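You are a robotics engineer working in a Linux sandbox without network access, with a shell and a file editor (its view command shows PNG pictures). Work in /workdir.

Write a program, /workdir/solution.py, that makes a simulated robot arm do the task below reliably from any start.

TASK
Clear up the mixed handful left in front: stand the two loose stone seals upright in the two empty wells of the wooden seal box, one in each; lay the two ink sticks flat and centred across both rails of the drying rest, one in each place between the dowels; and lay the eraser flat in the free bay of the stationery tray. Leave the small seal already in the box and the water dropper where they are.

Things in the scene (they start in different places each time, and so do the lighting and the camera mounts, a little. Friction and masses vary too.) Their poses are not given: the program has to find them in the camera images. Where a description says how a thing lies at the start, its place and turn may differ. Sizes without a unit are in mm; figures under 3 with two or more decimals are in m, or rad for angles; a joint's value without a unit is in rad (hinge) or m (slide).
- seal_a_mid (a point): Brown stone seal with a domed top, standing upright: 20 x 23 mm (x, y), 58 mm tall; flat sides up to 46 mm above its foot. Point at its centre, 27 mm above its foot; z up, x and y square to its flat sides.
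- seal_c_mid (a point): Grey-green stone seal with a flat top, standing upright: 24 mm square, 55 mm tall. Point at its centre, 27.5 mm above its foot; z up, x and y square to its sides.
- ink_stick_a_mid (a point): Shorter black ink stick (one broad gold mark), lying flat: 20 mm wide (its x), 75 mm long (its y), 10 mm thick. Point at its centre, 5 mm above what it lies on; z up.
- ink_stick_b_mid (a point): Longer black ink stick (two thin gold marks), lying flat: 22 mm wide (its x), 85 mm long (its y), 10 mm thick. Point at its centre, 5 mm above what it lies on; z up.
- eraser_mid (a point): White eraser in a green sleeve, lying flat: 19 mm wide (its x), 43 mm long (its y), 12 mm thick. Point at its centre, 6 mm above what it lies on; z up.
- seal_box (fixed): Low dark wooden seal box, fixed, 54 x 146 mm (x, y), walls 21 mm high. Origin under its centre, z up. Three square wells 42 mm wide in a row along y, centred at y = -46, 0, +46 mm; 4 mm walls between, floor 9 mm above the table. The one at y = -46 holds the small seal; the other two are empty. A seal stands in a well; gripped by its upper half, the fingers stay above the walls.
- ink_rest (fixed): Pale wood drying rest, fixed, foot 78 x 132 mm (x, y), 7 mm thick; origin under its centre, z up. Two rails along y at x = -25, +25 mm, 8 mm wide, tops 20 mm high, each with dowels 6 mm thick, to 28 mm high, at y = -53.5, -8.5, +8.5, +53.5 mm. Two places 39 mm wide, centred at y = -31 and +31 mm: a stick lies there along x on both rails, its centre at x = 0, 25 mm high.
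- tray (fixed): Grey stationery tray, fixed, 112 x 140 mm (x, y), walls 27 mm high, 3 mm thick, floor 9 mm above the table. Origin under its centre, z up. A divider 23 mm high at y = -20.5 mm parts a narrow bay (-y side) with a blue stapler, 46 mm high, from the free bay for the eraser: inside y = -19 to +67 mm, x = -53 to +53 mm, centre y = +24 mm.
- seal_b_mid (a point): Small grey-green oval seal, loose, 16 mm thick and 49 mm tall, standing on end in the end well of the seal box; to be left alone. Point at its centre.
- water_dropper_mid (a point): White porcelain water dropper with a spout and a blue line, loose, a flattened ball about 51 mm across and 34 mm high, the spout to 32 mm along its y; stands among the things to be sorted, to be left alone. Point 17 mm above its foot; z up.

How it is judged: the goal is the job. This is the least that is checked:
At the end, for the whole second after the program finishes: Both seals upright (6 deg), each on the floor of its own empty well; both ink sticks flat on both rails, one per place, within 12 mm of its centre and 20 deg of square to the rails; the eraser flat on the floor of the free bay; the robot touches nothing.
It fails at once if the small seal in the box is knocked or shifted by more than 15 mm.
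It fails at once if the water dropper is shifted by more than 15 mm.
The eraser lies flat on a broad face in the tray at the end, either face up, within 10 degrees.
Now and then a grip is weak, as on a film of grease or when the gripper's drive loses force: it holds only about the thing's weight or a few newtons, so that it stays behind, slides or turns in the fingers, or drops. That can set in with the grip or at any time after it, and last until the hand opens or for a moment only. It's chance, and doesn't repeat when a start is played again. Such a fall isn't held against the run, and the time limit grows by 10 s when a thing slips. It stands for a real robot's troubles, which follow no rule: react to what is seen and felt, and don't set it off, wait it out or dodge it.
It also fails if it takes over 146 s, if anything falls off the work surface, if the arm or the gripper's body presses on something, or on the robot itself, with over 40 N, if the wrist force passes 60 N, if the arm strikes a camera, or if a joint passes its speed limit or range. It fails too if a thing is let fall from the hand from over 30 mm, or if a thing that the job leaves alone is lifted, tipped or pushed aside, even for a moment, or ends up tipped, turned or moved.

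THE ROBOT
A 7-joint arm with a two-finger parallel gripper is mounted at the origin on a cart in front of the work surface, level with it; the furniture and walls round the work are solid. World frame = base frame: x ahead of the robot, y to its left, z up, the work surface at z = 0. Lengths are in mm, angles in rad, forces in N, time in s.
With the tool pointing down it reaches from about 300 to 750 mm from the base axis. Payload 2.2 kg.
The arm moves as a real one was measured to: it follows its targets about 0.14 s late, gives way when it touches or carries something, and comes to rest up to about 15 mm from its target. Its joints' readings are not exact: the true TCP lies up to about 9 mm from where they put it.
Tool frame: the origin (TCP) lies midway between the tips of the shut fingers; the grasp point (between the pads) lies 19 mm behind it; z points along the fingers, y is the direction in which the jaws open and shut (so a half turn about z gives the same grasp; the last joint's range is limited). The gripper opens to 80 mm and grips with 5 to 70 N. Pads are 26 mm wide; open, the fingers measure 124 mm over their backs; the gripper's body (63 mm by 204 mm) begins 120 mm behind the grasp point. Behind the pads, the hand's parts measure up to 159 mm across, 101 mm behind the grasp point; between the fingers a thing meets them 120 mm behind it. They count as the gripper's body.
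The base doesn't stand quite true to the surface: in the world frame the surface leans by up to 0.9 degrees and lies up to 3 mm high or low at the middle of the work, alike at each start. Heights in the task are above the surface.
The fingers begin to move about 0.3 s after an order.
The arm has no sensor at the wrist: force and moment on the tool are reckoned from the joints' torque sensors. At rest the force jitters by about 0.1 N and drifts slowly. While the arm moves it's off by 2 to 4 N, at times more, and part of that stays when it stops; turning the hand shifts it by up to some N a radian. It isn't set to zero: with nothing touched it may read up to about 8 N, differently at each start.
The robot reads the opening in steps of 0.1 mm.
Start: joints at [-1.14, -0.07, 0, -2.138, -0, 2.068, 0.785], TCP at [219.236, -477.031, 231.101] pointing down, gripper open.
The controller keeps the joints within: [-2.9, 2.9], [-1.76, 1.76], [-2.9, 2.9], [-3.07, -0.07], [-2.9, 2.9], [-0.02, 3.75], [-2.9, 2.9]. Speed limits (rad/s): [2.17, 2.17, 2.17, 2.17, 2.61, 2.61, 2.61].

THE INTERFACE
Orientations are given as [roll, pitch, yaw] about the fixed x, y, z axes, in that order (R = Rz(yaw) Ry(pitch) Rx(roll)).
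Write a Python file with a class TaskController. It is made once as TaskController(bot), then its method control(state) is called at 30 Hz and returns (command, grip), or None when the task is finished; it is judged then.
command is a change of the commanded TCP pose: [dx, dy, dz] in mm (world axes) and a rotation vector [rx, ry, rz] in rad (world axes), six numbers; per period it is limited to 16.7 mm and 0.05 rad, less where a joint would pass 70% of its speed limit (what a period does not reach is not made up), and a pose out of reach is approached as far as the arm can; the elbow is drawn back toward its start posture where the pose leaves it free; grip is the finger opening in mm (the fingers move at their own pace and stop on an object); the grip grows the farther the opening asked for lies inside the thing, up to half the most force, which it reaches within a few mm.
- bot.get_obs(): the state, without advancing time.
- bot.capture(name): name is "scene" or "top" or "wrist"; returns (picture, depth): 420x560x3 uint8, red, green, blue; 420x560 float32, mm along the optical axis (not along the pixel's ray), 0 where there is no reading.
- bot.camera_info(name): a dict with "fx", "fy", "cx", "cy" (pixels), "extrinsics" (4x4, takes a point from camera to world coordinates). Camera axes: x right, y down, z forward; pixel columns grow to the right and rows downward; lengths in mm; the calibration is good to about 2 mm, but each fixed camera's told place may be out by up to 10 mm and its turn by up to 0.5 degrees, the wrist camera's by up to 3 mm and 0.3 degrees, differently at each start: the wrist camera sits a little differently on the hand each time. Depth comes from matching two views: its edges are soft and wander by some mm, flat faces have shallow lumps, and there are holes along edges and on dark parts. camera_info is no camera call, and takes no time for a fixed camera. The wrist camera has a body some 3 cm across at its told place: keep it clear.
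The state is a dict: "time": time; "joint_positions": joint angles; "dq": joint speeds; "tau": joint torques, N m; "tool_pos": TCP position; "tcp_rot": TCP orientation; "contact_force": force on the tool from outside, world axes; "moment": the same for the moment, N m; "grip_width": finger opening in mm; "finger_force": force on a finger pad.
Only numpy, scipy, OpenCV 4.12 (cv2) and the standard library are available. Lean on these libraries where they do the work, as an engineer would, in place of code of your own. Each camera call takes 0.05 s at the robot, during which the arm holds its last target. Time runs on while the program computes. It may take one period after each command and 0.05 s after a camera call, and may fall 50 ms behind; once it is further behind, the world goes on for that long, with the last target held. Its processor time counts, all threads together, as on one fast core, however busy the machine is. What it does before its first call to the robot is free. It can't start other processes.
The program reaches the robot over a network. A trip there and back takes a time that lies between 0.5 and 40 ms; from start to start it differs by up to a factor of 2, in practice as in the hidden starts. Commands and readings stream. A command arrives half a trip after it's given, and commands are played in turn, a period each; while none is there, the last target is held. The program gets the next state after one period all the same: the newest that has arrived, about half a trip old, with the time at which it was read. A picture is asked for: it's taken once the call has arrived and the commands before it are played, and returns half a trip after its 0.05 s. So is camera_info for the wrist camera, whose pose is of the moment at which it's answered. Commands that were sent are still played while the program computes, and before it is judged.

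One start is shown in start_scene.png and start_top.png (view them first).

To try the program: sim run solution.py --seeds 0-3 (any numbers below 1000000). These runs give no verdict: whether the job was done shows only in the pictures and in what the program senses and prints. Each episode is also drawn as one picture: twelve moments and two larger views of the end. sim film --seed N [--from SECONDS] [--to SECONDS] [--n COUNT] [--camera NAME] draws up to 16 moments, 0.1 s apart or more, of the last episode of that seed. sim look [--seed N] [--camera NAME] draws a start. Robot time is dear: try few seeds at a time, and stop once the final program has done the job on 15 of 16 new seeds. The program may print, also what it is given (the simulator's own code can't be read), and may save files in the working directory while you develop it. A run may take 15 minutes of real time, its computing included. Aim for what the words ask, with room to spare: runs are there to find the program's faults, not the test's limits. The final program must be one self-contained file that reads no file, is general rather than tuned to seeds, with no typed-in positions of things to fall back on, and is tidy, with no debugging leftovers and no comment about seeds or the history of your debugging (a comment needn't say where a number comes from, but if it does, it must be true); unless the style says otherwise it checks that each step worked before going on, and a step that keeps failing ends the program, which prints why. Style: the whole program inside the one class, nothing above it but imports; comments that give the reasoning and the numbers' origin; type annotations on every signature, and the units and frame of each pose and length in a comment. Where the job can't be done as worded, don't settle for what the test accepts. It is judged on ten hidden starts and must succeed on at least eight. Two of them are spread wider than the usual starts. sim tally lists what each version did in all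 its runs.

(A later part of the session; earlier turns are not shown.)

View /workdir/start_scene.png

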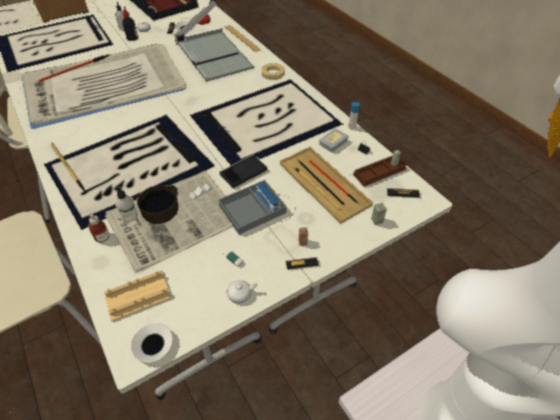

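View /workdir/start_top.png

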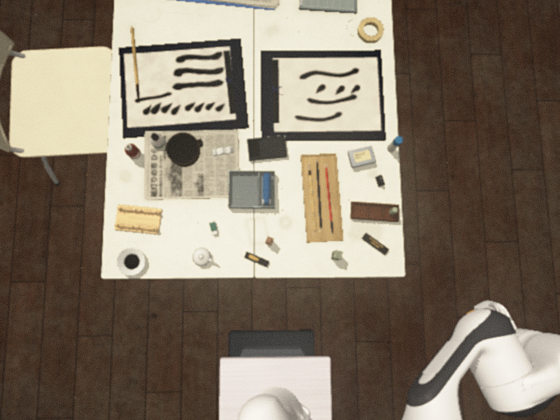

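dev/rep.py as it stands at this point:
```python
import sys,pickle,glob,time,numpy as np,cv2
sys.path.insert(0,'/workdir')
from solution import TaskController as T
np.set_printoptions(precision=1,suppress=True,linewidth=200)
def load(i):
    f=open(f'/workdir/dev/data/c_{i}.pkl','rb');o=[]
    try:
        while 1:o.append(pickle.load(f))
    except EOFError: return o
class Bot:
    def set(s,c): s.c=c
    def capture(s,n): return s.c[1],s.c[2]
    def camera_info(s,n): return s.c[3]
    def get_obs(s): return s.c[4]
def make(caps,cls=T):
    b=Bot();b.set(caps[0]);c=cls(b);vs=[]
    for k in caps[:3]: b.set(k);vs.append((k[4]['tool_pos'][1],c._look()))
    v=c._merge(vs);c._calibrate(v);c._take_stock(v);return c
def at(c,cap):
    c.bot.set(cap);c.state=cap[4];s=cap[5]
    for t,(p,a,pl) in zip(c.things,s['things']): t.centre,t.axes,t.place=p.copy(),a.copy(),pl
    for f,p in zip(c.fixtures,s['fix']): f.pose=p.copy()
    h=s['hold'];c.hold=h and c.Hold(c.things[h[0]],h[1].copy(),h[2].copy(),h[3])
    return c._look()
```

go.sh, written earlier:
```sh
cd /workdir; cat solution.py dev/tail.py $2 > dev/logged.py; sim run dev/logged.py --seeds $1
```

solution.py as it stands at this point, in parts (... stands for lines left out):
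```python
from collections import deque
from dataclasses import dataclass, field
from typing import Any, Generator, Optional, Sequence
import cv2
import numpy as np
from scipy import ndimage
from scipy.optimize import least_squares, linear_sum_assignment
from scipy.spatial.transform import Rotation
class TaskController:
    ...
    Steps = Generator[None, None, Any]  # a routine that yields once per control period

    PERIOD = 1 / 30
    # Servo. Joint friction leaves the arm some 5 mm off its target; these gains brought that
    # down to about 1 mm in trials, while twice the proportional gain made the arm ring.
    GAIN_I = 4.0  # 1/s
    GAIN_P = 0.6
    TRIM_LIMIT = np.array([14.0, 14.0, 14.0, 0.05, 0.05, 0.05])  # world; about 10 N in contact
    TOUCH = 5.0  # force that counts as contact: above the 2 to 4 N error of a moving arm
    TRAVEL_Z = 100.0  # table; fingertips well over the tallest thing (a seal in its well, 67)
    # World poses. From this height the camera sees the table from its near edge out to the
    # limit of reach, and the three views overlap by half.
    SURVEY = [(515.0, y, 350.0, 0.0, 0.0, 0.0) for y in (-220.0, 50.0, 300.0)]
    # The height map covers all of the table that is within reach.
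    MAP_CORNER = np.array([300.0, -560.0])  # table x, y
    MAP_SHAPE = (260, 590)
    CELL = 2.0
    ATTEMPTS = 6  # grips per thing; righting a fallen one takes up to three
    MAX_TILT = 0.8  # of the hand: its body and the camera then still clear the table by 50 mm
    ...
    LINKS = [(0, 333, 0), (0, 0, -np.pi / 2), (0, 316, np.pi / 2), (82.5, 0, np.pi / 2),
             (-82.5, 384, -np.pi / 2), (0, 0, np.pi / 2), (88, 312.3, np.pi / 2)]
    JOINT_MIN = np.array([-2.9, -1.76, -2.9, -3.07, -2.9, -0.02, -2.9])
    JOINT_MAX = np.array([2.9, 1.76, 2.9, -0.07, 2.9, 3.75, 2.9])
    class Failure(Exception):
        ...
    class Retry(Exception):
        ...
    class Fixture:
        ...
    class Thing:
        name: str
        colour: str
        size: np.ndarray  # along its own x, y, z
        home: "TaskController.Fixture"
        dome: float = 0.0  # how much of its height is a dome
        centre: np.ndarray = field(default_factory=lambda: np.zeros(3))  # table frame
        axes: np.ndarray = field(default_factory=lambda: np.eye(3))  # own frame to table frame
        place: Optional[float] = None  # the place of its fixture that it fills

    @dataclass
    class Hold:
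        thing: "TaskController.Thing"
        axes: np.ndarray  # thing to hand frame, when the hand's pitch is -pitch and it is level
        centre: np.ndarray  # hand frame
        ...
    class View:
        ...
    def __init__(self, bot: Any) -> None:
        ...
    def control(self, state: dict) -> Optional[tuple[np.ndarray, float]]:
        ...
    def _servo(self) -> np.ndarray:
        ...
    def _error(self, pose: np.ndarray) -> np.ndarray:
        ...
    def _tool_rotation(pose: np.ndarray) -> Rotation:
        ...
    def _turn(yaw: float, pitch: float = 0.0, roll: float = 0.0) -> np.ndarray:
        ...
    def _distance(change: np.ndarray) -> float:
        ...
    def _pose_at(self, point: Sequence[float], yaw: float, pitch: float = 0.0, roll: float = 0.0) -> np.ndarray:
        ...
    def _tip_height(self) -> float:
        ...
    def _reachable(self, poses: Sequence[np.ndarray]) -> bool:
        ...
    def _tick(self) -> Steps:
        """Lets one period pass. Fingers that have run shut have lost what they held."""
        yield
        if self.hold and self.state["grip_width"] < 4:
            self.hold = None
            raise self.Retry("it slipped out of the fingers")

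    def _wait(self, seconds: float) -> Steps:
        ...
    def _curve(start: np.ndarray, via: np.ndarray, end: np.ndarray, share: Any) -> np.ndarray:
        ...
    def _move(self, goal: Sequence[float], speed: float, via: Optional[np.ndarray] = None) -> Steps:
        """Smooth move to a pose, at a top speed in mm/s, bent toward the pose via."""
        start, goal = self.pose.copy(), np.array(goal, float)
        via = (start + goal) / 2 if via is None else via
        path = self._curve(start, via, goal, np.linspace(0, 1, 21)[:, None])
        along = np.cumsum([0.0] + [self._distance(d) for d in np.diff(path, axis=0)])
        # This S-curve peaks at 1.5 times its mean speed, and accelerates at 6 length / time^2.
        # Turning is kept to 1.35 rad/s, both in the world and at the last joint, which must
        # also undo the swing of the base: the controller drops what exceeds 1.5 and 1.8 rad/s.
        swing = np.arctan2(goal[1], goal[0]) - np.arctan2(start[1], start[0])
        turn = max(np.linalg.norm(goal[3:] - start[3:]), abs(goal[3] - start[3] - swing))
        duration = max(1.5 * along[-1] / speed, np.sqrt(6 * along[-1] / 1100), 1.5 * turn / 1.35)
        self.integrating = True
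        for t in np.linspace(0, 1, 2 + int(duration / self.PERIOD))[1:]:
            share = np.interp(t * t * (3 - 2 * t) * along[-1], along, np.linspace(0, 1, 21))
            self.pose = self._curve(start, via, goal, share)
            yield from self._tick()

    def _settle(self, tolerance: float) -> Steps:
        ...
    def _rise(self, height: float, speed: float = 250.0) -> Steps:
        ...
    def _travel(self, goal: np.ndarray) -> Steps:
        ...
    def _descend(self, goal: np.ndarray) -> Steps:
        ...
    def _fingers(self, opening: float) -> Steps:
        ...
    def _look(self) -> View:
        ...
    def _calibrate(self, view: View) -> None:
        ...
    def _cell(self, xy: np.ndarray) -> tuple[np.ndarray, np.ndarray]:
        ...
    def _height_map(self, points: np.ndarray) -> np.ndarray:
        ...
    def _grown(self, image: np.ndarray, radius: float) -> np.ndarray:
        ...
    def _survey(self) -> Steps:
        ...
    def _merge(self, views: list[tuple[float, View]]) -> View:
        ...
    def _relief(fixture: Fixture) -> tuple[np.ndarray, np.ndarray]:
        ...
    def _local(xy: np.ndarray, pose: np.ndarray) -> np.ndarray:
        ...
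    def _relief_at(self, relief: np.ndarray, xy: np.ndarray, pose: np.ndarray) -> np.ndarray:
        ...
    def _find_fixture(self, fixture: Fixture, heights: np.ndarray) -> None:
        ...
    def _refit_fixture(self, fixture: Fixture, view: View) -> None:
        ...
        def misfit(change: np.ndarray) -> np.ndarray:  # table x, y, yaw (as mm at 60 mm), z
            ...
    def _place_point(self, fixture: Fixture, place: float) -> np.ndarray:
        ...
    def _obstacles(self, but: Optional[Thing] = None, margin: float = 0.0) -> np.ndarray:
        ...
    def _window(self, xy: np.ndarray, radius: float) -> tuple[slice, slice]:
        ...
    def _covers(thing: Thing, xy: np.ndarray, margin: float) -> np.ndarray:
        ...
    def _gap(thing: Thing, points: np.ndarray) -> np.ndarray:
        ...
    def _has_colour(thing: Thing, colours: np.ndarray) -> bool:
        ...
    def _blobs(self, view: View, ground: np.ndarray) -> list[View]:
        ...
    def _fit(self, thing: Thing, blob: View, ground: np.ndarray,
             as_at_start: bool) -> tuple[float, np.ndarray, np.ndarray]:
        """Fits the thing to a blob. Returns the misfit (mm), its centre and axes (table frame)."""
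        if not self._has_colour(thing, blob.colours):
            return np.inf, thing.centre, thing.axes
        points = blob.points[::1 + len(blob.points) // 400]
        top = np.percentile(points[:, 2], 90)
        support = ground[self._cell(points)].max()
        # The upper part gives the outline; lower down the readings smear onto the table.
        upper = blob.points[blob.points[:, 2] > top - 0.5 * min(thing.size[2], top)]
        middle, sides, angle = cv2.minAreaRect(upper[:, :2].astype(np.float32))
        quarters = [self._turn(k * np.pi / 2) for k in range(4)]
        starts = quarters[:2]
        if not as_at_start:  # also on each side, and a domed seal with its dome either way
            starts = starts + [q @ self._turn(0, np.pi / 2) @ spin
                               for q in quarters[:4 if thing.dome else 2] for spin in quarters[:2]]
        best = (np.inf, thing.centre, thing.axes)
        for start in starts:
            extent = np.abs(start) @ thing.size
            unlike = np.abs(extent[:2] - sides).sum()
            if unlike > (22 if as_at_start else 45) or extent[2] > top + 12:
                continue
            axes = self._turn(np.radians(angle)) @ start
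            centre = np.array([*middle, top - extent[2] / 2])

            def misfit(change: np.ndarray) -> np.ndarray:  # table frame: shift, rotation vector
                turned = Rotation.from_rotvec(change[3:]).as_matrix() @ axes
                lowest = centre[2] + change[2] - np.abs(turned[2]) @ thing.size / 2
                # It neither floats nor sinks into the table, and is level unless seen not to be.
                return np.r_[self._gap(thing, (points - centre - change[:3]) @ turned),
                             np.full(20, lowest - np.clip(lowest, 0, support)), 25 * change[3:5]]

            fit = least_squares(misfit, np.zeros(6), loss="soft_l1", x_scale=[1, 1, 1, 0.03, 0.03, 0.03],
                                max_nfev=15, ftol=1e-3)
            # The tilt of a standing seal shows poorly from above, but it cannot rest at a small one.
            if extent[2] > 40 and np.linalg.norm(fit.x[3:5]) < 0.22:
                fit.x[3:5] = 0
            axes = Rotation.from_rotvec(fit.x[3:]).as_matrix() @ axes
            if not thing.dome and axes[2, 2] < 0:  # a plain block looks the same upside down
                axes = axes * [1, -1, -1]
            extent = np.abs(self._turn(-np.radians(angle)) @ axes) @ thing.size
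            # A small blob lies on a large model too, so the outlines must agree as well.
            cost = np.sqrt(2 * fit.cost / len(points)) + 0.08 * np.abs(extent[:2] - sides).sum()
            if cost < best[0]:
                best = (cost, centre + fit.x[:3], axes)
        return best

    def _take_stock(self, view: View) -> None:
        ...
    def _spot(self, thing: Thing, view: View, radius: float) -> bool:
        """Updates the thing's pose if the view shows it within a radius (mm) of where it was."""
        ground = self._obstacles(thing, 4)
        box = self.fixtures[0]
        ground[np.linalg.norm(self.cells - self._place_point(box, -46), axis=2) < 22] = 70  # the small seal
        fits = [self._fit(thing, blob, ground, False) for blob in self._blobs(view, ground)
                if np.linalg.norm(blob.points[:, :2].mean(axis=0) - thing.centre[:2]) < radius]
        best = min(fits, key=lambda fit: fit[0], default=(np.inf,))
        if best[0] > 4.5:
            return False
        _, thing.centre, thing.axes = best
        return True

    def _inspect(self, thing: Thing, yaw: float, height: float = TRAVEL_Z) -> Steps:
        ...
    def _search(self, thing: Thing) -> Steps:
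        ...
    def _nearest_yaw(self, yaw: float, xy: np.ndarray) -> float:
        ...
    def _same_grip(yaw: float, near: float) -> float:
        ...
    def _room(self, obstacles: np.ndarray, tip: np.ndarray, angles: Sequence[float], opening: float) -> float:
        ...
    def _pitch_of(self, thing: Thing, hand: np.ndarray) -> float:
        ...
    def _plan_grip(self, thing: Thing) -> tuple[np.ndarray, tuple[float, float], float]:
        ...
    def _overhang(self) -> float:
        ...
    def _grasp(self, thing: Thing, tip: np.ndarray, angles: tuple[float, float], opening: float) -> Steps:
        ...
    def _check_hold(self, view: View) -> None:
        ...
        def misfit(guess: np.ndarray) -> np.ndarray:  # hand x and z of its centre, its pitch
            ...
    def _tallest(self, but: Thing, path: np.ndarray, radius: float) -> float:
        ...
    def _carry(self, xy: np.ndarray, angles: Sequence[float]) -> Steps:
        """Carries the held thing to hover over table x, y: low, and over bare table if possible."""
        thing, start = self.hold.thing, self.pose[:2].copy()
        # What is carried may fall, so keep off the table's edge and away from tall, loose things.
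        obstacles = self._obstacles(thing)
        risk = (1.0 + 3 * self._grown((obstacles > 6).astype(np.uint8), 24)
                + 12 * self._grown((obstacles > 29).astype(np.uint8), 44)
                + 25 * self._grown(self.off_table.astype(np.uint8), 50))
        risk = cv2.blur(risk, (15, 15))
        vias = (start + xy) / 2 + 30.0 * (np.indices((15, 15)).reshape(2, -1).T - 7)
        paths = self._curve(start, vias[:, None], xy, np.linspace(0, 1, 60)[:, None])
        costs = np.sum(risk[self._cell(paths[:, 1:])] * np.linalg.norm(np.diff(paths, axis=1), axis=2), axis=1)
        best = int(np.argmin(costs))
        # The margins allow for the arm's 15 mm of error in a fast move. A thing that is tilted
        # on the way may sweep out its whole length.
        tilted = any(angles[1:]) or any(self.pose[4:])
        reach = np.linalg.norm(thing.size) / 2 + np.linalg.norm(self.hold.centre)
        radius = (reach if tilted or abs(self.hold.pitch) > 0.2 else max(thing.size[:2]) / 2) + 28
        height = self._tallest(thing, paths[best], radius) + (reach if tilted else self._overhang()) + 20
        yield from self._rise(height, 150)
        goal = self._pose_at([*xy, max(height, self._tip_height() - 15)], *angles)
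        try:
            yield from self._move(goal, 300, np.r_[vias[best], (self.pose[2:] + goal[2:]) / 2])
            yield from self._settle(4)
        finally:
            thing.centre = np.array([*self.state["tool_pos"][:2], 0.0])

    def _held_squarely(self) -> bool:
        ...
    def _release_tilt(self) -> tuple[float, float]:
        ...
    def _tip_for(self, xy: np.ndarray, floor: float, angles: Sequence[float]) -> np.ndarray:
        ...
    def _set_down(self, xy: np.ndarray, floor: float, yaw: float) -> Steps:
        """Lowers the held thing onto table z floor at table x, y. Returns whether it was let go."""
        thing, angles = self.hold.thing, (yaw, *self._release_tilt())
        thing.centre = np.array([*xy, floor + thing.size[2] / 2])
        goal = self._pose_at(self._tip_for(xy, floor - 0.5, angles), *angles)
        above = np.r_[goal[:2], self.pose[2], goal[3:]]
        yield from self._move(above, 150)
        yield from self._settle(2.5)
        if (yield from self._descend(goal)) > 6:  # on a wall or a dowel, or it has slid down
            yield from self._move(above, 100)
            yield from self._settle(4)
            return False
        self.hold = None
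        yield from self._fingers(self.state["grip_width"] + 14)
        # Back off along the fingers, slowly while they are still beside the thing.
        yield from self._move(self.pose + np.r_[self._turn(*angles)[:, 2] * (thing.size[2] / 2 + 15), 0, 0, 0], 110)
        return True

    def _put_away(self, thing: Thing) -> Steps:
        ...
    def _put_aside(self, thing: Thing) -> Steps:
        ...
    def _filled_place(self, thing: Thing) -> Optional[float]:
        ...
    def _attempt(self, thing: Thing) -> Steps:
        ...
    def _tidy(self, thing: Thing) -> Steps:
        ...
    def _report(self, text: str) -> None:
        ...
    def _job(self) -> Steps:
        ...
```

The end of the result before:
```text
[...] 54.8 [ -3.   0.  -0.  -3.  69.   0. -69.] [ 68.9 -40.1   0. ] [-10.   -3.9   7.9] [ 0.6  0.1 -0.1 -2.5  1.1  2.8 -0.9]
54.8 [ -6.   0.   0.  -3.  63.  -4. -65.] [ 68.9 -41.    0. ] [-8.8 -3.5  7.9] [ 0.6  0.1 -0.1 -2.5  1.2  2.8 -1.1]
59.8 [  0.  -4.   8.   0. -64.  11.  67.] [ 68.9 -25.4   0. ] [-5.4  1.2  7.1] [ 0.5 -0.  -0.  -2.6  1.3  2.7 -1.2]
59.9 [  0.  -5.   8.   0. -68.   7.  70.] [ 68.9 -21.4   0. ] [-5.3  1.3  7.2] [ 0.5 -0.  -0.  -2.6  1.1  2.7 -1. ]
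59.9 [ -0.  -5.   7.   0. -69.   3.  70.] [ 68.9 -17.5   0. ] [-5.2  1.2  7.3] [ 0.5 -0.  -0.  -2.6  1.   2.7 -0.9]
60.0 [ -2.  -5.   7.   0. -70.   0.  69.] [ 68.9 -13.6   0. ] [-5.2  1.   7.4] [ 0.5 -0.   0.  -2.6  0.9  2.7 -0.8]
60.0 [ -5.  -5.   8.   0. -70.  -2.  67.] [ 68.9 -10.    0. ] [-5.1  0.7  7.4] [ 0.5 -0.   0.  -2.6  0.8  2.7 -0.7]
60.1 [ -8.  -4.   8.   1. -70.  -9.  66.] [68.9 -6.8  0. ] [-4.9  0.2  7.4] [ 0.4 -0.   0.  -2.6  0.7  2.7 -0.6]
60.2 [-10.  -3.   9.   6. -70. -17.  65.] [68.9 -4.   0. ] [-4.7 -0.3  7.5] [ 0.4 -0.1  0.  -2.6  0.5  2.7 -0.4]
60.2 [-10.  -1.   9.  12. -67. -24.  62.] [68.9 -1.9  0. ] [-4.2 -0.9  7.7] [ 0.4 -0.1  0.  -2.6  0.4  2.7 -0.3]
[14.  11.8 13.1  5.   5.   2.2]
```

```bash
cd /workdir; cat > dev/ed.py <<'E'
class Ed:
    def __init__(s,f='/workdir/solution.py'): s.f=f;s.s=open(f).read()
    def rep(s,a,b):
        assert s.s.count(a)==1,(s.s.count(a),a)
        s.s=s.s.replace(a,b)
    def between(s,a,b,new):
        i=s.s.index(a);j=s.s.index(b,i);s.s=s.s[:i]+new+s.s[j:]
    def save(s): open(s.f,'w').write(s.s)
E
PYTHONPATH=dev python3 - <<'E'
from ed import Ed
e=Ed()
e.rep("np.array([14.0, 14.0, 14.0, 0.05, 0.05, 0.05])  # world; about 10 N in contact","np.array([22.0, 22.0, 22.0, 0.12, 0.12, 0.12])  # world; 15 N in contact, at 0.7 N/mm")
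e.rep("""        swing = np""","""        # Tilting swings the whole wrist about the fingertips, so it goes at little over half that.
        swing = np""")
e.rep("np.linalg.norm(goal[3:] - start[3:]), abs","np.linalg.norm((goal - start)[3:] * [1, 1.8, 1.8]), abs")
e.rep("""        place: Optional[float] = None  # the place""","""        foot: np.ndarray = field(default_factory=lambda: np.zeros(2))  # table x, y, nearer its foot than its top
        place: Optional[float] = None  # the place""")
e.rep("""            self.hold = None
            raise self.Retry("it slipped""","""            # It left the hand some 0.25 s ago. A seal lands on its foot and topples onward.
            here = self.state["tool_pos"][:2]
            velocity = (self.recent[-1] - self.recent[0])[:2] / (9 * self.PERIOD)
            self.hold.thing.centre = np.array([*(here - 0.1 * velocity), 0.0])
            self.hold.thing.foot = here - 0.7 * velocity
            self.hold = None
            raise self.Retry("it slipped""")
e.rep("""        try:
            yield from self._move(goal, 300, np.r_[vias[best], (self.pose[2:] + goal[2:]) / 2])
            yield from self._settle(4)
        finally:
            thing.centre = np.array([*self.state["tool_pos"][:2], 0.0])
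""","""        yield from self._move(goal, 300, np.r_[vias[best], (self.pose[2:] + goal[2:]) / 2])
        yield from self._settle(4)
""")
e.rep("""            if not thing.dome and axes[2, 2] < 0:  # a plain block looks the same upside down
                axes = axes * [1, -1, -1]
""","""            # A plain block looks the same upside down. Its top is taken to be the upper end or,
            # if it lies, the one that has toppled away from its foot.
            onward = axes[2, 2] if abs(axes[2, 2]) > 0.5 else axes[:2, 2] @ (centre[:2] - thing.foot)
            if not thing.dome and onward < 0:
                axes = axes * [1, -1, -1]
""")
e.rep("""            if cost < best[0]:
""","""            if thing.dome:  # the dome shows only faintly in depth, but this seal's foot is red
                red = (blob.points[blob.colours[:, 0] > 2.3 * blob.colours[:, 1]] - centre) @ axes[:, 2]
                cost += 0.6 * (np.count_nonzero(red > 20) > np.count_nonzero(red < -20) + 2)
            if cost < best[0]:
""")
e.rep("""        _, thing.centre, thing.axes = best
""","""        _, thing.centre, thing.axes = best
        thing.foot = thing.centre[:2] - thing.axes[:2, 2] * thing.size[2] / 2
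""")
e.rep("""        self.hold = None
        yield from self._fingers(self.state["grip_width"] + 14)""","""        top = self._turn(*angles) @ self._turn(0, self.hold.pitch)[:, 2]
        thing.foot = xy - top[:2] * thing.size[2]
        self.hold = None
        yield from self._fingers(self.state["grip_width"] + 14)""")
e.save()
E
bash dev/go.sh 2-7 > dev/out.txt; grep -v -e descend -e refit dev/out.txt | cut -c1-150; grep descend dev/out.txt | awk '{print $0}' | cut -c1-70 | paste - - - | head -30
```

```text
seed 2: ran (89.85 s, 2.58 s of it while the program computed)
  peaks (forces smoothed over 0.04 s; joint_speed as a share of its limit): {'wrist_N': 3.21, 'joint_speed': 0.45}
  printed:
    log 1371
    [11.2] #3 spot grey-green seal True [495.3 294.7  27.8] d [-0.   2.5  0.1] tilt 0.0 local [-86.1 -26.3] 42
    [15.4] #4 hold [-0.   0.  -1.2] 0.0 -> [-0.3  0.  -1.4] 0.5 w 22.0 F 34.9
    [17.6] #5 hold [-0.3  0.  -1.4] 0.5 -> [-0.6  0.  -1.4] 1.2 w 22.0 F 34.9
    [22.1] #6 spot grey-green seal True [584.1 301.4  35.9] d [ 0.1 -1.4 -0.6] tilt 0.0 local [ 0.3 -1.4] 1
    [24.2] #7 spot brown seal True [499.3 -53.4  27.3] d [1.7 1.2 0.6] tilt 0.0 local [ -10.2 -366. ] 14
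    [28.8] #8 hold [ 0.5  0.  -0.5] 0.0 -> [ 3.2  0.  -1. ] 1.3 w 18.1 F 14.9
    [32.1] #9 hold [ 3.2  0.  -1. ] 1.3 -> [ 3.   0.  -1.4] 1.3 w 18.1 F 14.9
    [36.8] #10 spot brown seal True [594.1 345.4  36.4] d [ 0.  -1.3 -1.6] tilt 0.0 local [ 0.5 44.4] -1
    [36.8] #10 spot grey-green seal True [584.9 301.5  36.9] d [0.9 0.1 1. ] tilt 1.0 local [ 0.6 -0.4] 2
    [40.4] #11 spot long ink stick True [442.5 -56.8   5.3] d [1.5 1.5 0.3] tilt 0.4 local [171.8 187.9] 20
    44.1 s: long ink stick: it slipped out of the fingers
    [45.7] #12 spot long ink stick True [442.9 -57.1   5.2] d [-2.6 -0.6  5.2] tilt 0.4 local [171.4 188.1] 20
    [46.8] #13 spot long ink stick True [443.8 -56.9   5.2] d [ 0.9  0.2 -0. ] tilt 0.6 local [170.6 187.7] 20
    [50.8] #14 hold [-0.1 -0.   3.5] -0.2 -> [1.3 0.  3.6] 0.8 w 17.8 F 35.0
    [54.5] #15 hold [1.3 0.  3.6] 0.8 -> [1.  0.  3.5] 0.9 w 17.8 F 35.0
    [59.5] #16 spot long ink stick True [657.3 122.1  25.1] d [ 1.4 -0.5  0.1] tilt 0.4 local [ -1.4 -30. ] 0
    [61.3] #17 spot short ink stick True [442.1 185.5   4.9] d [-0.8  5.  -0.1] tilt 0.3 local [222.5 -45.6] -19
    [66.2] #18 hold [-0.6 -0.   1.8] -0.2 -> [-0.4  0.   1.4] 0.2 w 14.7 F 35.0
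    [68.8] #19 hold [-0.4  0.   1.4] 0.2 -> [-1.   0.   1.3] 0.3 w 14.7 F 35.0
    [73.3] #20 spot short ink stick True [642.8  65.   24.5] d [ 0.2 -0.3 -0.5] tilt 1.9 local [ 0.1 31.5] 2
    [73.3] #20 spot long ink stick True [656.9 122.4  25.1] d [-0.5  0.4 -0. ] tilt 0.5 local [ -0.9 -27.6] 1
    [76.5] #21 spot eraser True [ 415.9 -178.6    6.7] d [1.5 5.4 0. ] tilt 2.3 local [-111.8  110.9] -11
    [81.3] #22 hold [-0.8 -0.   3.3] 0.1 -> [-1.8  0.   3.1] 0.1 w 13.7 F 35.0
    [83.2] #23 hold [-1.8  0.   3.1] 0.1 -> [-2.1  0.   3.2] 0.5 w 13.7 F 35.0
    [88.3] #24 spot eraser True [ 508.6 -284.9   15.6] d [ 0.1 -0.3  0.6] tilt 1.0 local [-0.2 23. ] -1
    88.3 s: done, all five things were seen in their places
seed 3: ran (84.74 s, 2.4 s of it while the program computed)
  peaks (forces smoothed over 0.04 s; joint_speed as a share of its limit): {'wrist_N': 4.85, 'joint_speed': 0.53}
  printed:
    log 9165
    [11.4] #3 spot grey-green seal True [479.9  30.9  27.9] d [0.8 6.3 0.6] tilt 1.1 local [-162.1  -32.8] -22
    [16.3] #4 hold [ 0.  -0.  -1.1] 0.6 -> [ 1.1  0.  -1.3] 0.6 w 21.9 F 35.0
    [19.9] #5 hold [ 1.1  0.  -1.3] 0.6 -> [ 1.2  0.  -1.4] 0.0 w 21.9 F 35.0
    [24.6] #6 spot grey-green seal True [637.9  77.8  36.7] d [-0.4 -1.1  0.2] tilt 0.0 local [ 0.2 -1.9] 1
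    [26.4] #7 spot brown seal True [458.4 210.1  27.7] d [1.  1.2 1.1] tilt 0.0 local [-171.5  140.3] 43
    [31.7] #8 hold [-0.8  0.  -0.3] 0.0 -> [0.2 0.  0.2] 2.2 w 17.7 F 35.0
    [34.1] #9 hold [0.2 0.  0.2] 2.2 -> [0.3 0.  0. ] 2.9 w 17.7 F 35.0
    [38.8] #10 spot brown seal True [633.3 125.8  36.1] d [-2.2  0.1 -1.9] tilt 0.0 local [-0.8 46.2] 2
    [38.8] #10 spot grey-green seal True [636.5  77.8  36.5] d [-1.5 -0.  -0.2] tilt 1.7 local [-0.1 -2. ] 4
    [41.5] #11 spot long ink stick True [537.1 -33.6   5.3] d [0.8 5.2 0.1] tilt 1.4 local [  60.4 -273.9] 39
    [46.3] #12 hold [-0.4 -0.   3.1] 0.1 -> [-1.   0.   3.7] 0.8 w 19.4 F 35.0
    [49.3] #13 hold [-1.   0.   3.7] 0.8 -> [-0.9  0.   3.7] 0.8 w 19.4 F 35.0
    [54.2] #14 spot long ink stick True [ 549.  -283.2   25.4] d [ 1.1 -0.3  0.4] tilt 0.5 local [ -1.  -30.6] 0
    [56.0] #15 spot short ink stick True [ 442.5 -283.1    5. ] d [0.5 2.1 0.2] tilt 0.1 local [103.8 -11.3] -31
    [59.8] #16 hold [ 0.2 -0.   2.5] 0.1 -> [1.1 0.  3.1] 0.9 w 17.4 F 35.0
    [62.1] #17 hold [1.1 0.  3.1] 0.9 -> [1.6 0.  2.9] 1.1 w 17.4 F 35.0
    [67.5] #18 spot short ink stick True [ 537.6 -344.    25. ] d [ 0.8 -1.  -0. ] tilt 2.8 local [-0.8 32.1] -1
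    [67.5] #18 spot long ink stick True [ 548.3 -282.8   25.4] d [-0.7  0.4  0. ] tilt 0.9 local [ -0.8 -30. ] -1
    [70.9] #19 spot eraser True [472.1 138.8   6.7] d [1.1 5.7 0.7] tilt 1.2 local [-106.4 -163.2] -14
    [75.8] #20 hold [-0.   0.   4.2] 1.1 -> [-0.6  0.   4.4] 1.8 w 15.5 F 35.0
    [78.0] #21 hold [-0.6  0.   4.4] 1.8 -> [-0.7  0.   4.3] 1.6 w 15.5 F 35.0
    [83.2] #22 spot eraser True [580.6 325.7  15.7] d [ 2.1 -0.2  0.7] tilt 2.0 local [ 1.9 23.8] -2
    83.2 s: done, all five things were seen in their places
seed 4: ran (88.64 s, 2.46 s of it while the program computed)
  peaks (forces smoothed over 0.04 s; joint_speed as a share of its limit): {'wrist_N': 4.17, 'joint_speed': 0.52}
  printed:
    log 33817
    [11.3] #3 spot grey-green seal True [481.2 303.5  27.6] d [-3.1  3.7 -0. ] tilt 0.0 local [-119.6  -39.4] 43
    [15.5] #4 hold [ 0.1  0.  -1.3] 0.0 -> [ 0.5  0.  -1.5] 0.9 w 21.9 F 35.0
    [17.7] #5 hold [ 0.5  0.  -1.5] 0.9 -> [ 0.3  0.  -1.8] 1.1 w 21.9 F 35.0
    [22.7] #6 spot grey-green seal True [605.6 314.7  36. ] d [ 0.1 -1.7 -0.5] tilt 0.0 local [ 1.1 -1.6] 2
    [24.6] #7 spot brown seal True [521.7 127.   27.1] d [-1.3  4.2  0.6] tilt 0.0 local [ -42.3 -202.5] -32
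    [29.1] #8 hold [ 0.3 -0.  -1.2] 0.0 -> [ 1.   0.  -1.9] 0.7 w 18.0 F 35.0
    [32.0] #9 hold [ 1.   0.  -1.9] 0.7 -> [ 1.2  0.  -1.9] 1.2 w 18.0 F 35.0
    [37.0] #10 spot brown seal True [612.4 359.6  35.8] d [-1.8 -1.8 -2.2] tilt 0.0 local [-1.5 44.1] -7
    [37.0] #10 spot grey-green seal True [605.8 315.2  36.6] d [0.2 0.4 0.5] tilt 1.9 local [ 1.1 -0.7] -2
    [42.0] #11 spot long ink stick True [ 438.6 -179.6    5.3] d [2.5 3.6 0.3] tilt 0.6 local [162.2 293.8] 27
    [47.1] #12 hold [ 0.3 -0.   3.2] -0.2 -> [ 0.2  0.  -0. ] -0.3 w 16.7 F 35.0
    [51.5] #13 hold [ 0.2  0.  -0. ] -0.3 -> [-0.  0. -0.] -0.2 w 16.7 F 35.0
    [55.9] #14 spot long ink stick True [660.7 108.6  25. ] d [1.2 0.1 0. ] tilt 0.9 local [ -1.6 -30.9] -1
    [58.0] #15 spot short ink stick True [530.7 -46.2   4.7] d [-3.   4.1 -0.3] tilt 0.8 local [ 98.5 144.7] -34
    [63.2] #16 hold [-0.4  0.   2.4] -0.0 -> [-0.   0.   2.4] 0.8 w 15.8 F 35.0
    [65.5] #17 hold [-0.   0.   2.4] 0.8 -> [0.4 0.  2.4] 0.8 w 15.8 F 35.0
    [69.8] #18 spot short ink stick True [649.2  49.4  24.5] d [ 1.8  1.2 -0.5] tilt 0.2 local [-1.4 29.7] 0
    [69.8] #18 spot long ink stick True [660.6 109.4  25.1] d [-0.   0.8  0. ] tilt 0.7 local [ -2.5 -31.4] -1
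    [72.8] #19 spot eraser True [469.2  54.1   6.5] d [-1.1  3.2  0.1] tilt 1.4 local [-124.5  362.6] 23
    [76.8] #20 hold [0.5 0.  3.8] -1.4 -> [1.1 0.  4.3] 0.0 w 14.3 F 35.0
    [82.0] #21 hold [1.1 0.  4.3] 0.0 -> [1.3 0.  4.1] 0.4 w 14.3 F 35.0
    [87.1] #22 spot eraser True [ 593.  -284.1   15.5] d [0.8 0.6 0.5] tilt 1.6 local [ 0.3 23.8] 3
    87.1 s: done, all five things were seen in their places
seed 5: ran (101.01 s, 2.58 s of it while the program computed)
  peaks (forces smoothed over 0.04 s; joint_speed as a share of its limit): {'wrist_N': 5.1, 'joint_speed': 0.53}
  printed:
    log 6267
    [11.2] #3 spot grey-green seal True [517.1 266.5  27.9] d [0.4 4.8 0.5] tilt 1.7 local [-159.9  566.9] 11
    [15.4] #4 hold [-0.3  0.  -1. ] 1.6 -> [-3.   0.  -6.4] 0.9 w 21.3 F 35.0
    [21.5] #5 hold [-3.   0.  -6.4] 0.9 -> [-3.   0.  -6.4] 1.0 w 21.3 F 35.0
    [27.0] #6 spot grey-green seal True [ 616.9 -309.2   37. ] d [1.6 0.4 0.5] tilt 0.0 local [1.6 1.2] -2
    [30.3] #7 spot brown seal True [459.7  48.4  27.4] d [1.1 6.8 0.9] tilt 0.0 local [-192.1  340.5] 13
    [35.6] #8 hold [ 0.2  0.  -0.6] 0.0 -> [-0.1  0.  -0.2] 2.9 w 17.0 F 35.0
    [39.0] #9 hold [-0.1  0.  -0.2] 2.9 -> [-0.   0.  -0.3] 3.5 w 17.0 F 35.0
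    [44.2] #10 spot brown seal True [ 617.8 -264.2   36.4] d [-1.7 -0.5 -1.6] tilt 0.0 local [-1.6 45.2] -3
    [44.2] #10 spot grey-green seal True [ 616.2 -306.4   36.9] d [-0.6  2.8 -0.1] tilt 0.0 local [0.7 3. ] 2
    [48.2] #11 spot long ink stick True [464.5 172.8   5.4] d [-3.5  5.5 -0.1] tilt 2.1 local [ 34.5 243.1] 37
    [53.3] #12 hold [-1.4  0.   3.2] 0.1 -> [-1.9  0.   3.1] 0.5 w 17.9 F 35.0
    [56.7] #13 hold [-1.9  0.   3.1] 0.5 -> [-2.  0.  3.] 0.6 w 17.9 F 35.0
    [61.7] #14 spot long ink stick True [556.9 436.9  25.3] d [1.5 1.  0.3] tilt 1.0 local [ -1.  -31.9] 0
    [66.8] #15 spot short ink stick True [446.2 -91.8   4.8] d [-1.1  8.5  0. ] tilt 0.1 local [-10.8 508.2] 20
    [71.4] #16 hold [-0.2 -0.   2.7] 0.0 -> [0.2 0.  3.1] 0.5 w 15.8 F 35.0
    [75.7] #17 hold [0.2 0.  3.1] 0.5 -> [-0.2  0.   3. ] 0.4 w 15.8 F 35.0
    [80.6] #18 spot short ink stick True [544.4 378.3  24.8] d [ 2.7  1.6 -0.2] tilt 2.2 local [-1.9 29. ] -1
    [80.6] #18 spot long ink stick True [556.9 436.6  25.3] d [ 0.  -0.3  0. ] tilt 1.2 local [ -0.8 -30.7] 1
    [84.9] #19 spot eraser True [ 531.5 -291.8    6.7] d [-0.6  5.   0.6] tilt 1.4 local [ -66.6 -375.2] 29
    [90.0] #20 hold [-0.5  0.   4.1] 0.9 -> [-0.2  0.   4.3] 2.1 w 14.3 F 35.0
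    [94.1] #21 hold [-0.2  0.   4.3] 2.1 -> [-0.1  0.   4.2] 1.5 w 14.3 F 35.0
    [99.4] #22 spot eraser True [639.3  97.5  15.5] d [ 0.4 -0.9  0.5] tilt 2.7 local [-0.5 22.4] -2
    99.4 s: done, all five things were seen in their places
seed 6: ran (98.22 s, 2.55 s of it while the program computed)
  peaks (forces smoothed over 0.04 s; joint_speed as a share of its limit): {'wrist_N': 5.07, 'joint_speed': 0.47}
  printed:
    log 3278
    [11.9] #3 spot grey-green seal True [477.1 246.2  27.7] d [ 0.4  4.7 -0.1] tilt 0.0 local [-152.6  549.8] -31
    [16.1] #4 hold [ 0.2  0.  -1. ] 0.0 -> [ 1.3  0.  -1.3] 0.2 w 21.9 F 35.0
    [21.5] #5 hold [ 1.3  0.  -1.3] 0.2 -> [ 1.2  0.  -1.2] 0.5 w 21.9 F 35.0
    [26.9] #6 spot grey-green seal True [ 583.1 -311.7   36.7] d [ 1.6 -0.6  0.2] tilt 0.0 local [ 1.3 -0.3] -2
    [30.9] #7 spot brown seal True [439.7 169.2  27.4] d [-0.3  5.6 -0. ] tilt 0.0 local [-174.4  469.7] 30
    [35.9] #8 hold [ 0.1  0.  -0.9] 0.0 -> [ 0.7  0.  -2. ] 0.4 w 17.7 F 35.0
    [41.9] #9 hold [ 0.7  0.  -2. ] 0.4 -> [ 0.8  0.  -2.1] 0.8 w 17.7 F 35.0
    [46.9] #10 spot brown seal True [ 585.2 -264.8   36.3] d [ 0.4  0.5 -1.7] tilt 0.0 local [ 0.3 47. ] -3
    [46.9] #10 spot grey-green seal True [ 583.1 -312.2   36.7] d [ 0.  -0.5  0. ] tilt 0.0 local [ 1.  -0.5] -2
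    [52.6] #11 spot long ink stick True [556.3  54.6   5.2] d [-1.1  4.   0.1] tilt 0.5 local [ -13.2 -254. ] 14
    [56.7] #12 hold [ 1.1 -0.   2.5] 0.1 -> [2.3 0.  3. ] 0.2 w 19.1 F 35.0
    [60.0] #13 hold [2.3 0.  3. ] 0.2 -> [2.2 0.  3. ] 0.2 w 19.1 F 35.0
    [65.3] #14 spot long ink stick True [591.5 276.7  25.1] d [ 1.9 -0.1  0.1] tilt 1.0 local [  1.8 -31.3] -1
    [68.5] #15 spot short ink stick True [490.1 -44.6   4.8] d [-1.9  4.9  0.3] tilt 0.6 local [ -70.5 -360.4] 8
    [73.3] #16 hold [-0.8 -0.   1.8] -0.0 -> [-0.5  0.   1.6] 0.5 w 16.8 F 35.0
    [76.6] #17 hold [-0.5  0.   1.6] 0.5 -> [-0.4  0.   1.5] 0.5 w 16.8 F 35.0
    [81.5] #18 spot short ink stick True [638.4 154.7  15.6] d [  43.3 -184.4   -9.4] tilt 90.1 local [  58.7 -149.2] 24
    [83.1] #19 spot short ink stick True [592.7 339.7  24.7] d [-45.8 185.1   9.1] tilt 0.7 local [-2.7 31.3] 0
    [83.1] #19 spot long ink stick True [589.1 277.7  25.1] d [-2.4  1.   0. ] tilt 0.3 local [ -0.9 -30.8] -1
    [84.7] #20 spot eraser True [528.8 175.    6.5] d [-1.7  5.3  0.4] tilt 1.2 local [-117.8  112.5] 36
    [89.9] #21 hold [ 0.1 -0.   4.4] -1.0 -> [-0.   0.   4.1] -0.6 w 15.3 F 35.0
    [92.2] #22 hold [-0.   0.   4.1] -0.6 -> [-0.3  0.   4. ] -0.7 w 15.3 F 35.0
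    [96.7] #23 spot eraser True [661.  109.   15.4] d [ 1.  -1.8  0.4] tilt 1.8 local [ 0.2 21.4] 2
    96.7 s: done, all five things were seen in their places
seed 7: ran (95.14 s, 2.37 s of it while the program computed)
  peaks (forces smoothed over 0.04 s; joint_speed as a share of its limit): {'wrist_N': 4.99, 'joint_speed': 0.56}
  printed:
    /workdir/dev/logged.py:992: RuntimeWarning: invalid value encountered in arccos
      s.P('#%d spot'%(len(s.caps)-1),t.name,k,t.centre,'d',t.centre-c,'tilt',np.degrees(np.arccos(t.axes[2,2])).round(1),'local',s._local(t.centre,f.p
    log 5448
    [12.9] #3 spot grey-green seal True [424.4 -43.9  27.9] d [-2.1  5.1  0.6] tilt 1.7 local [-191.7  245.1] 34
    [17.5] #4 hold [ 0.  -0.  -1.1] 1.5 -> [ 1.7  0.  -0.8] 2.0 w 21.9 F 35.0
    [22.9] #5 hold [ 1.7  0.  -0.8] 2.0 -> [ 1.8  0.  -0.9] 1.2 w 21.9 F 35.0
    [27.8] #6 spot grey-green seal True [ 588.8 -306.8   37. ] d [ 1.7 -0.1  0.5] tilt 3.2 local [-0.  -0.3] -1
    [31.5] #7 spot brown seal True [524.6 208.2  27.7] d [-0.7  4.2  0.4] tilt 0.0 local [-125.7  503.2] 38
    [36.7] #8 hold [ 0.9  0.  -1.8] 0.0 -> [ 0.2  0.  -2.2] 0.4 w 17.9 F 35.0
    [40.4] #9 hold [ 0.2  0.  -2.2] 0.4 -> [ 0.1  0.  -2.3] 0.8 w 17.9 F 35.0
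    [45.1] #10 spot brown seal True [ 593.  -262.9   36.6] d [-1.5 -1.2 -1.4] tilt nan local [-0.9 45.1] 4
    [45.1] #10 spot grey-green seal True [ 587.2 -310.6   37.1] d [-1.6 -3.7  0.1] tilt 6.9 local [-0.8 -3. ] 4
    [48.8] #11 spot long ink stick True [ 469.7 -315.7    5.5] d [2.1 6.4 0.3] tilt 1.2 local [225.4 391.7] 10
    [53.7] #12 hold [-0.1 -0.   2.5] 0.2 -> [-1.2  0.   2.5] -0.3 w 19.4 F 35.0
    [59.1] #13 hold [-1.2  0.   2.5] -0.3 -> [-1.4  0.   2.5] -0.2 w 19.4 F 35.0
    [63.6] #14 spot long ink stick True [638.1 133.3  25.2] d [0.2 0.1 0.2] tilt 0.2 local [ -0.  -30.7] -1
    [65.4] #15 spot short ink stick True [458.4 243.4   4.9] d [ 0.3  1.  -0.2] tilt 0.1 local [ 161.  -166.7] -32
    [70.2] #16 hold [0.  0.  1.8] 0.1 -> [0.8 0.  2.3] 0.9 w 17.3 F 35.0
    [73.1] #17 hold [0.8 0.  2.3] 0.9 -> [1.1 0.  2.3] 1.0 w 17.3 F 35.0
    [78.2] #18 spot short ink stick True [647.5  73.5  24.7] d [ 0.2  1.  -0.3] tilt 1.5 local [-0.2 30.2] -1
    [78.2] #18 spot long ink stick True [637.7 133.4  25.2] d [-0.3  0.1  0.1] tilt 1.0 local [ -0.  -30.5] -2
    [79.8] #19 spot eraser True [469.   78.4   6.6] d [0.2 3.5 0.6] tilt 1.0 local [ -98.2 -267.9] -40
    [84.7] #20 hold [-0.5  0.   3.3] 1.0 -> [0.  0.  3.7] 2.5 w 15.4 F 35.0
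    [87.8] #21 hold [0.  0.  3.7] 2.5 -> [-0.3  0.   3.7] 2.5 w 15.4 F 35.0
    [93.6] #22 spot eraser True [599.1 358.   15.7] d [2.  0.1 0.7] tilt 1.6 local [ 1.3 23.9] -1
    93.6 s: done, all five things were seen in their places
seed 2 drawn, picture: /workdir/pics/film_20_2.png
seed 3 drawn, picture: /workdir/pics/film_20_3.png
seed 4 drawn, picture: /workdir/pics/film_20_4.png
seed 5 drawn, picture: /workdir/pics/film_20_5.png
seed 6 drawn, picture: /workdir/pics/film_20_6.png
seed 7 drawn, picture: /workdir/pics/film_20_7.png
6 run
    [14.0]   descend [-1.1 -1.  -0.4] dF -0.6 open 44	    [19.6]   descend [ 0.2 -0.8  0.7] dF 6.6 open 0	    [27.2]   descend [ 0.6 -0.9  0.6] dF -0.4 open 43
    [34.4]   descend [ 0.1 -0.4  0.4] dF -0.9 open 0	    [42.9]   descend [-1.2  0.6 -0.9] dF 0.4 open 42	    [49.3]   descend [-1.4  0.1 -0.9] dF -1.0 open 42
    [57.0]   descend [-0.4 -0.1  0.6] dF -1.6 open 0	    [64.3]   descend [-0.8 -0.5  0.1] dF 0.3 open 40	    [70.8]   descend [-0.3  0.3  0.6] dF 2.1 open 0
    [79.4]   descend [-1.   0.4 -0.1] dF 0.8 open 39	    [85.7]   descend [-0.7  0.6  1.3] dF 2.8 open 0	    [14.6]   descend [-0.8  0.   0.3] dF 0.4 open 45
    [22.2]   descend [0.  0.2 0.6] dF 4.2 open 0	    [30.2]   descend [1.1 0.4 0.1] dF 0.9 open 40	    [36.3]   descend [ 0.2 -0.1  0.6] dF 1.4 open 0
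    [44.6]   descend [0.  0.2 0.5] dF -3.3 open 42	    [51.7]   descend [ 0.5 -0.2  1.3] dF 0.9 open 0	    [58.4]   descend [-1.1  0.7 -0.1] dF -0.7 open 40
    [65.0]   descend [ 0.5 -0.1  0.8] dF 1.4 open 0	    [74.1]   descend [ 0.1 -0.1  0.6] dF -0.8 open 39	    [80.6]   descend [ 0.2 -0.6  1.1] dF 3.5 open 0
    [14.0]   descend [-1.1 -1.  -0.3] dF 0.7 open 44	    [20.3]   descend [-0.1 -1.4  0.5] dF 1.4 open 0	    [27.3]   descend [-1.3 -0.1  0.4] dF 1.8 open 43
    [34.6]   descend [-1.  -0.6  0.3] dF -0.1 open 0	    [45.2]   descend [0.6 0.3 0.7] dF 0.4 open 42	    [53.4]   descend [ 0.  -0.   0.7] dF 0.6 open 0
    [61.3]   descend [0.3 0.  0.5] dF -0.3 open 40	    [67.2]   descend [0.4 0.7 0.5] dF -0.1 open 0	    [75.3]   descend [-0.6 -0.2 -0. ] dF 1.7 open 39
    [84.5]   descend [-0.   0.1  1.2] dF 3.0 open 0	    [13.9]   descend [-0.8 -1.2  0.7] dF 1.8 open 44	    [24.6]   descend [ 0.4 -0.1  0.9] dF 1.4 open 0
    [33.6]   descend [-0.5 -0.1  0.6] dF -1.5 open 40	    [41.7]   descend [-1.2  0.2  0.2] dF -1.0 open 0	    [51.4]   descend [1.4 0.4 0.4] dF -0.2 open 42
    [59.1]   descend [0.4 0.3 0.9] dF 1.9 open 0	    [69.4]   descend [-1.5  0.1 -0.6] dF 5.2 open 40	    [78.0]   descend [1.3 1.1 0.4] dF 3.8 open 0
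    [88.1]   descend [ 0.5 -0.3  0.4] dF -0.5 open 39	    [96.7]   descend [-0.8  0.1  1.3] dF 2.3 open 0	    [14.6]   descend [-0.9 -0.5  0.4] dF 2.1 open 44
    [24.5]   descend [ 0.3 -0.2  0.9] dF 0.5 open 0	    [34.1]   descend [-0.5 -0.1  0.5] dF 0.4 open 43	    [44.5]   descend [-0.8  0.4  0.1] dF -0.2 open 0
    [55.2]   descend [-0.5 -0.8  0.1] dF 1.2 open 42	    [62.8]   descend [0.6 0.2 0.9] dF 2.4 open 0	    [71.5]   descend [-0.8  0.4  0. ] dF 0.6 open 40
    [79.0]   descend [-1.3 -0.7  0.6] dF 2.9 open 0	    [88.0]   descend [-0.1  0.2  0.4] dF -0.4 open 39	    [94.0]   descend [ 0.5 -1.2  0.5] dF 1.3 open 0
    [15.6]   descend [-0.6  0.3  0.6] dF 2.9 open 45	    [25.4]   descend [-0.6  0.5  1.4] dF 5.3 open 0	    [35.2]   descend [-0.3 -0.9  0.7] dF -0.4 open 43
    [42.6]   descend [ 0.3 -0.   0.6] dF 0.4 open 0	    [51.8]   descend [-0.4  0.7  0.7] dF 0.1 open 42	    [61.1]   descend [-1.3 -0.3  0.7] dF -1.3 open 0
    [68.3]   descend [-1.  -0.8 -0. ] dF -0.3 open 40	    [75.7]   descend [-0.5 -0.   0.5] dF 7.3 open 0	    [82.8]   descend [-0.9 -0.2  0.2] dF 0.5 open 39
    [90.9]   descend [-0.3  0.1  1.6] dF 3.7 open 0
```

```bash
cd /workdir; cat > dev/sp.py <<'E'
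from rep import *
class D(T):
    def _fit(s,t,b,g,a):
        r=super()._fit(t,b,g,a)
        if not a: s.o.append((r[0],np.linalg.norm(b.points[:,:2].mean(0)-t.centre[:2]),r[1],len(b.points)))
        return r
for i in sys.argv[1:]:
    caps=load(i);c=make(caps,D);print(i)
    for k in range(3,len(caps)):
        if caps[k][5]['hold']: continue
        v=at(c,caps[k]);aim=caps[k][4]['tool_pos'][:2]+65*c._turn(caps[k][4]['tcp_rot'][2])[:2,0]
        t=min(c.things,key=lambda t:np.linalg.norm(t.centre[:2]-aim));c.o=[]
        for f in c.fixtures:
            if np.linalg.norm(f.pose[:2]-aim)<90: c._refit_fixture(f,v)
        c._spot(t,v,400);print(' ',k,t.name,[(round(float(a),2),round(d),n) for a,d,_,n in c.o])
E
python3 dev/sp.py 3278 1371 33817 6267 5448 4192
```

```text
3278
  3 grey-green seal [(1.5, 2, 1462)]
  6 grey-green seal [(1.05, 1, 1524), (4.74, 183, 540)]
  7 brown seal [(1.05, 5, 989)]
  10 brown seal [(0.89, 1, 1066), (inf, 180, 713)]
  11 long ink stick [(0.58, 7, 2741), (inf, 129, 360), (inf, 225, 1362)]
  14 long ink stick [(1.19, 4, 3354), (2.2, 127, 1167), (3.86, 214, 775)]
  15 short ink stick [(4.78, 214, 439), (0.53, 4, 2057)]
  18 short ink stick [(1.15, 3, 2622), (1.02, 185, 1910)]
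  19 short ink stick [(1.5, 188, 2602), (inf, 26, 161), (inf, 185, 169)]
  20 eraser [(0.79, 4, 1141), (inf, 88, 358), (inf, 160, 47)]
  23 eraser [(inf, 72, 74), (0.72, 2, 1254), (inf, 159, 3221)]
1371
  3 grey-green seal [(1.27, 3, 1478)]
  6 grey-green seal [(1.2, 1, 1461), (inf, 241, 1195)]
  7 brown seal [(1.4, 3, 939), (inf, 186, 943), (inf, 274, 223), (inf, 261, 170)]
  10 brown seal [(0.95, 0, 1001), (4.06, 174, 879), (inf, 264, 1456), (inf, 220, 1124)]
  11 long ink stick [(0.6, 4, 2687), (4.99, 241, 155)]
  12 long ink stick [(0.95, 3, 1657)]
  13 long ink stick [(0.52, 3, 2824), (2.18, 225, 268), (inf, 330, 60)]
  16 long ink stick [(inf, 263, 118), (1.18, 3, 3353), (inf, 170, 4778), (inf, 111, 470)]
  17 short ink stick [(0.58, 4, 2139)]
  20 short ink stick [(1.01, 3, 2584), (3.8, 191, 1737), (4.67, 151, 590)]
  21 eraser [(0.72, 6, 1151), (inf, 82, 326)]
  24 eraser [(inf, 73, 62), (0.63, 1, 1288), (inf, 61, 177)]
33817
  3 grey-green seal [(inf, 295, 376), (1.32, 4, 1380)]
  6 grey-green seal [(1.1, 1, 1435), (inf, 231, 1321)]
  7 brown seal [(1.11, 5, 901), (inf, 387, 93), (inf, 355, 807)]
  10 brown seal [(0.97, 1, 983), (3.32, 151, 2782), (inf, 259, 1385), (inf, 354, 2199)]
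  11 long ink stick [(0.54, 4, 2667), (3.11, 141, 727)]
  14 long ink stick [(1.08, 4, 3276), (10.29, 170, 4350), (inf, 116, 879)]
  15 short ink stick [(0.59, 6, 2087), (2.94, 276, 899), (inf, 197, 2429), (inf, 291, 1112)]
  18 short ink stick [(0.93, 3, 2563), (inf, 161, 573)]
  19 eraser [(0.79, 5, 1139)]
  22 eraser [(inf, 56, 285), (0.75, 1, 1198), (inf, 70, 96)]
6267
  3 grey-green seal [(1.51, 5, 1525), (4.57, 139, 395), (inf, 211, 356)]
  6 grey-green seal [(1.48, 1, 1605), (inf, 148, 97), (2.21, 164, 2342)]
  7 brown seal [(1.11, 6, 968)]
  10 brown seal [(1.04, 1, 994), (inf, 146, 98), (inf, 185, 3222)]
  11 long ink stick [(0.58, 6, 2718), (inf, 176, 416)]
  14 long ink stick [(1.33, 4, 3345)]
  15 short ink stick [(0.62, 10, 2161)]
  18 short ink stick [(1.0, 5, 2615)]
  19 eraser [(0.92, 5, 1151)]
  22 eraser [(inf, 65, 127), (0.81, 2, 1253)]
5448
  3 grey-green seal [(1.33, 5, 1421)]
  6 grey-green seal [(1.13, 2, 1515), (inf, 152, 52), (inf, 190, 567), (inf, 191, 688)]
  7 brown seal [(1.02, 3, 973), (inf, 224, 311)]
  10 brown seal [(0.98, 1, 1038), (inf, 173, 636), (inf, 206, 3141)]
  11 long ink stick [(0.66, 5, 2685), (inf, 151, 127), (inf, 167, 46)]
  14 long ink stick [(inf, 213, 194), (1.18, 2, 3274)]
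  15 short ink stick [(0.65, 2, 2092)]
  18 short ink stick [(inf, 243, 66), (1.0, 2, 2553)]
  19 eraser [(0.73, 4, 1211)]
  22 eraser [(0.58, 3, 1301)]
4192
  3 grey-green seal [(1.24, 4, 1469)]
  6 grey-green seal [(1.09, 1, 1475), (inf, 143, 2089), (inf, 199, 638)]
  7 brown seal [(0.99, 1, 994), (inf, 201, 48)]
  10 brown seal [(0.97, 1, 1015), (inf, 137, 1939), (inf, 207, 1600)]
  11 long ink stick [(0.59, 3, 2651)]
  14 long ink stick [(1.09, 5, 3375)]
  15 short ink stick [(0.53, 1, 2110)]
  18 short ink stick [(1.14, 4, 2590)]
  19 eraser [(0.71, 2, 1169), (inf, 262, 42)]
  22 eraser [(0.78, 3, 1300), (inf, 53, 77)]
```

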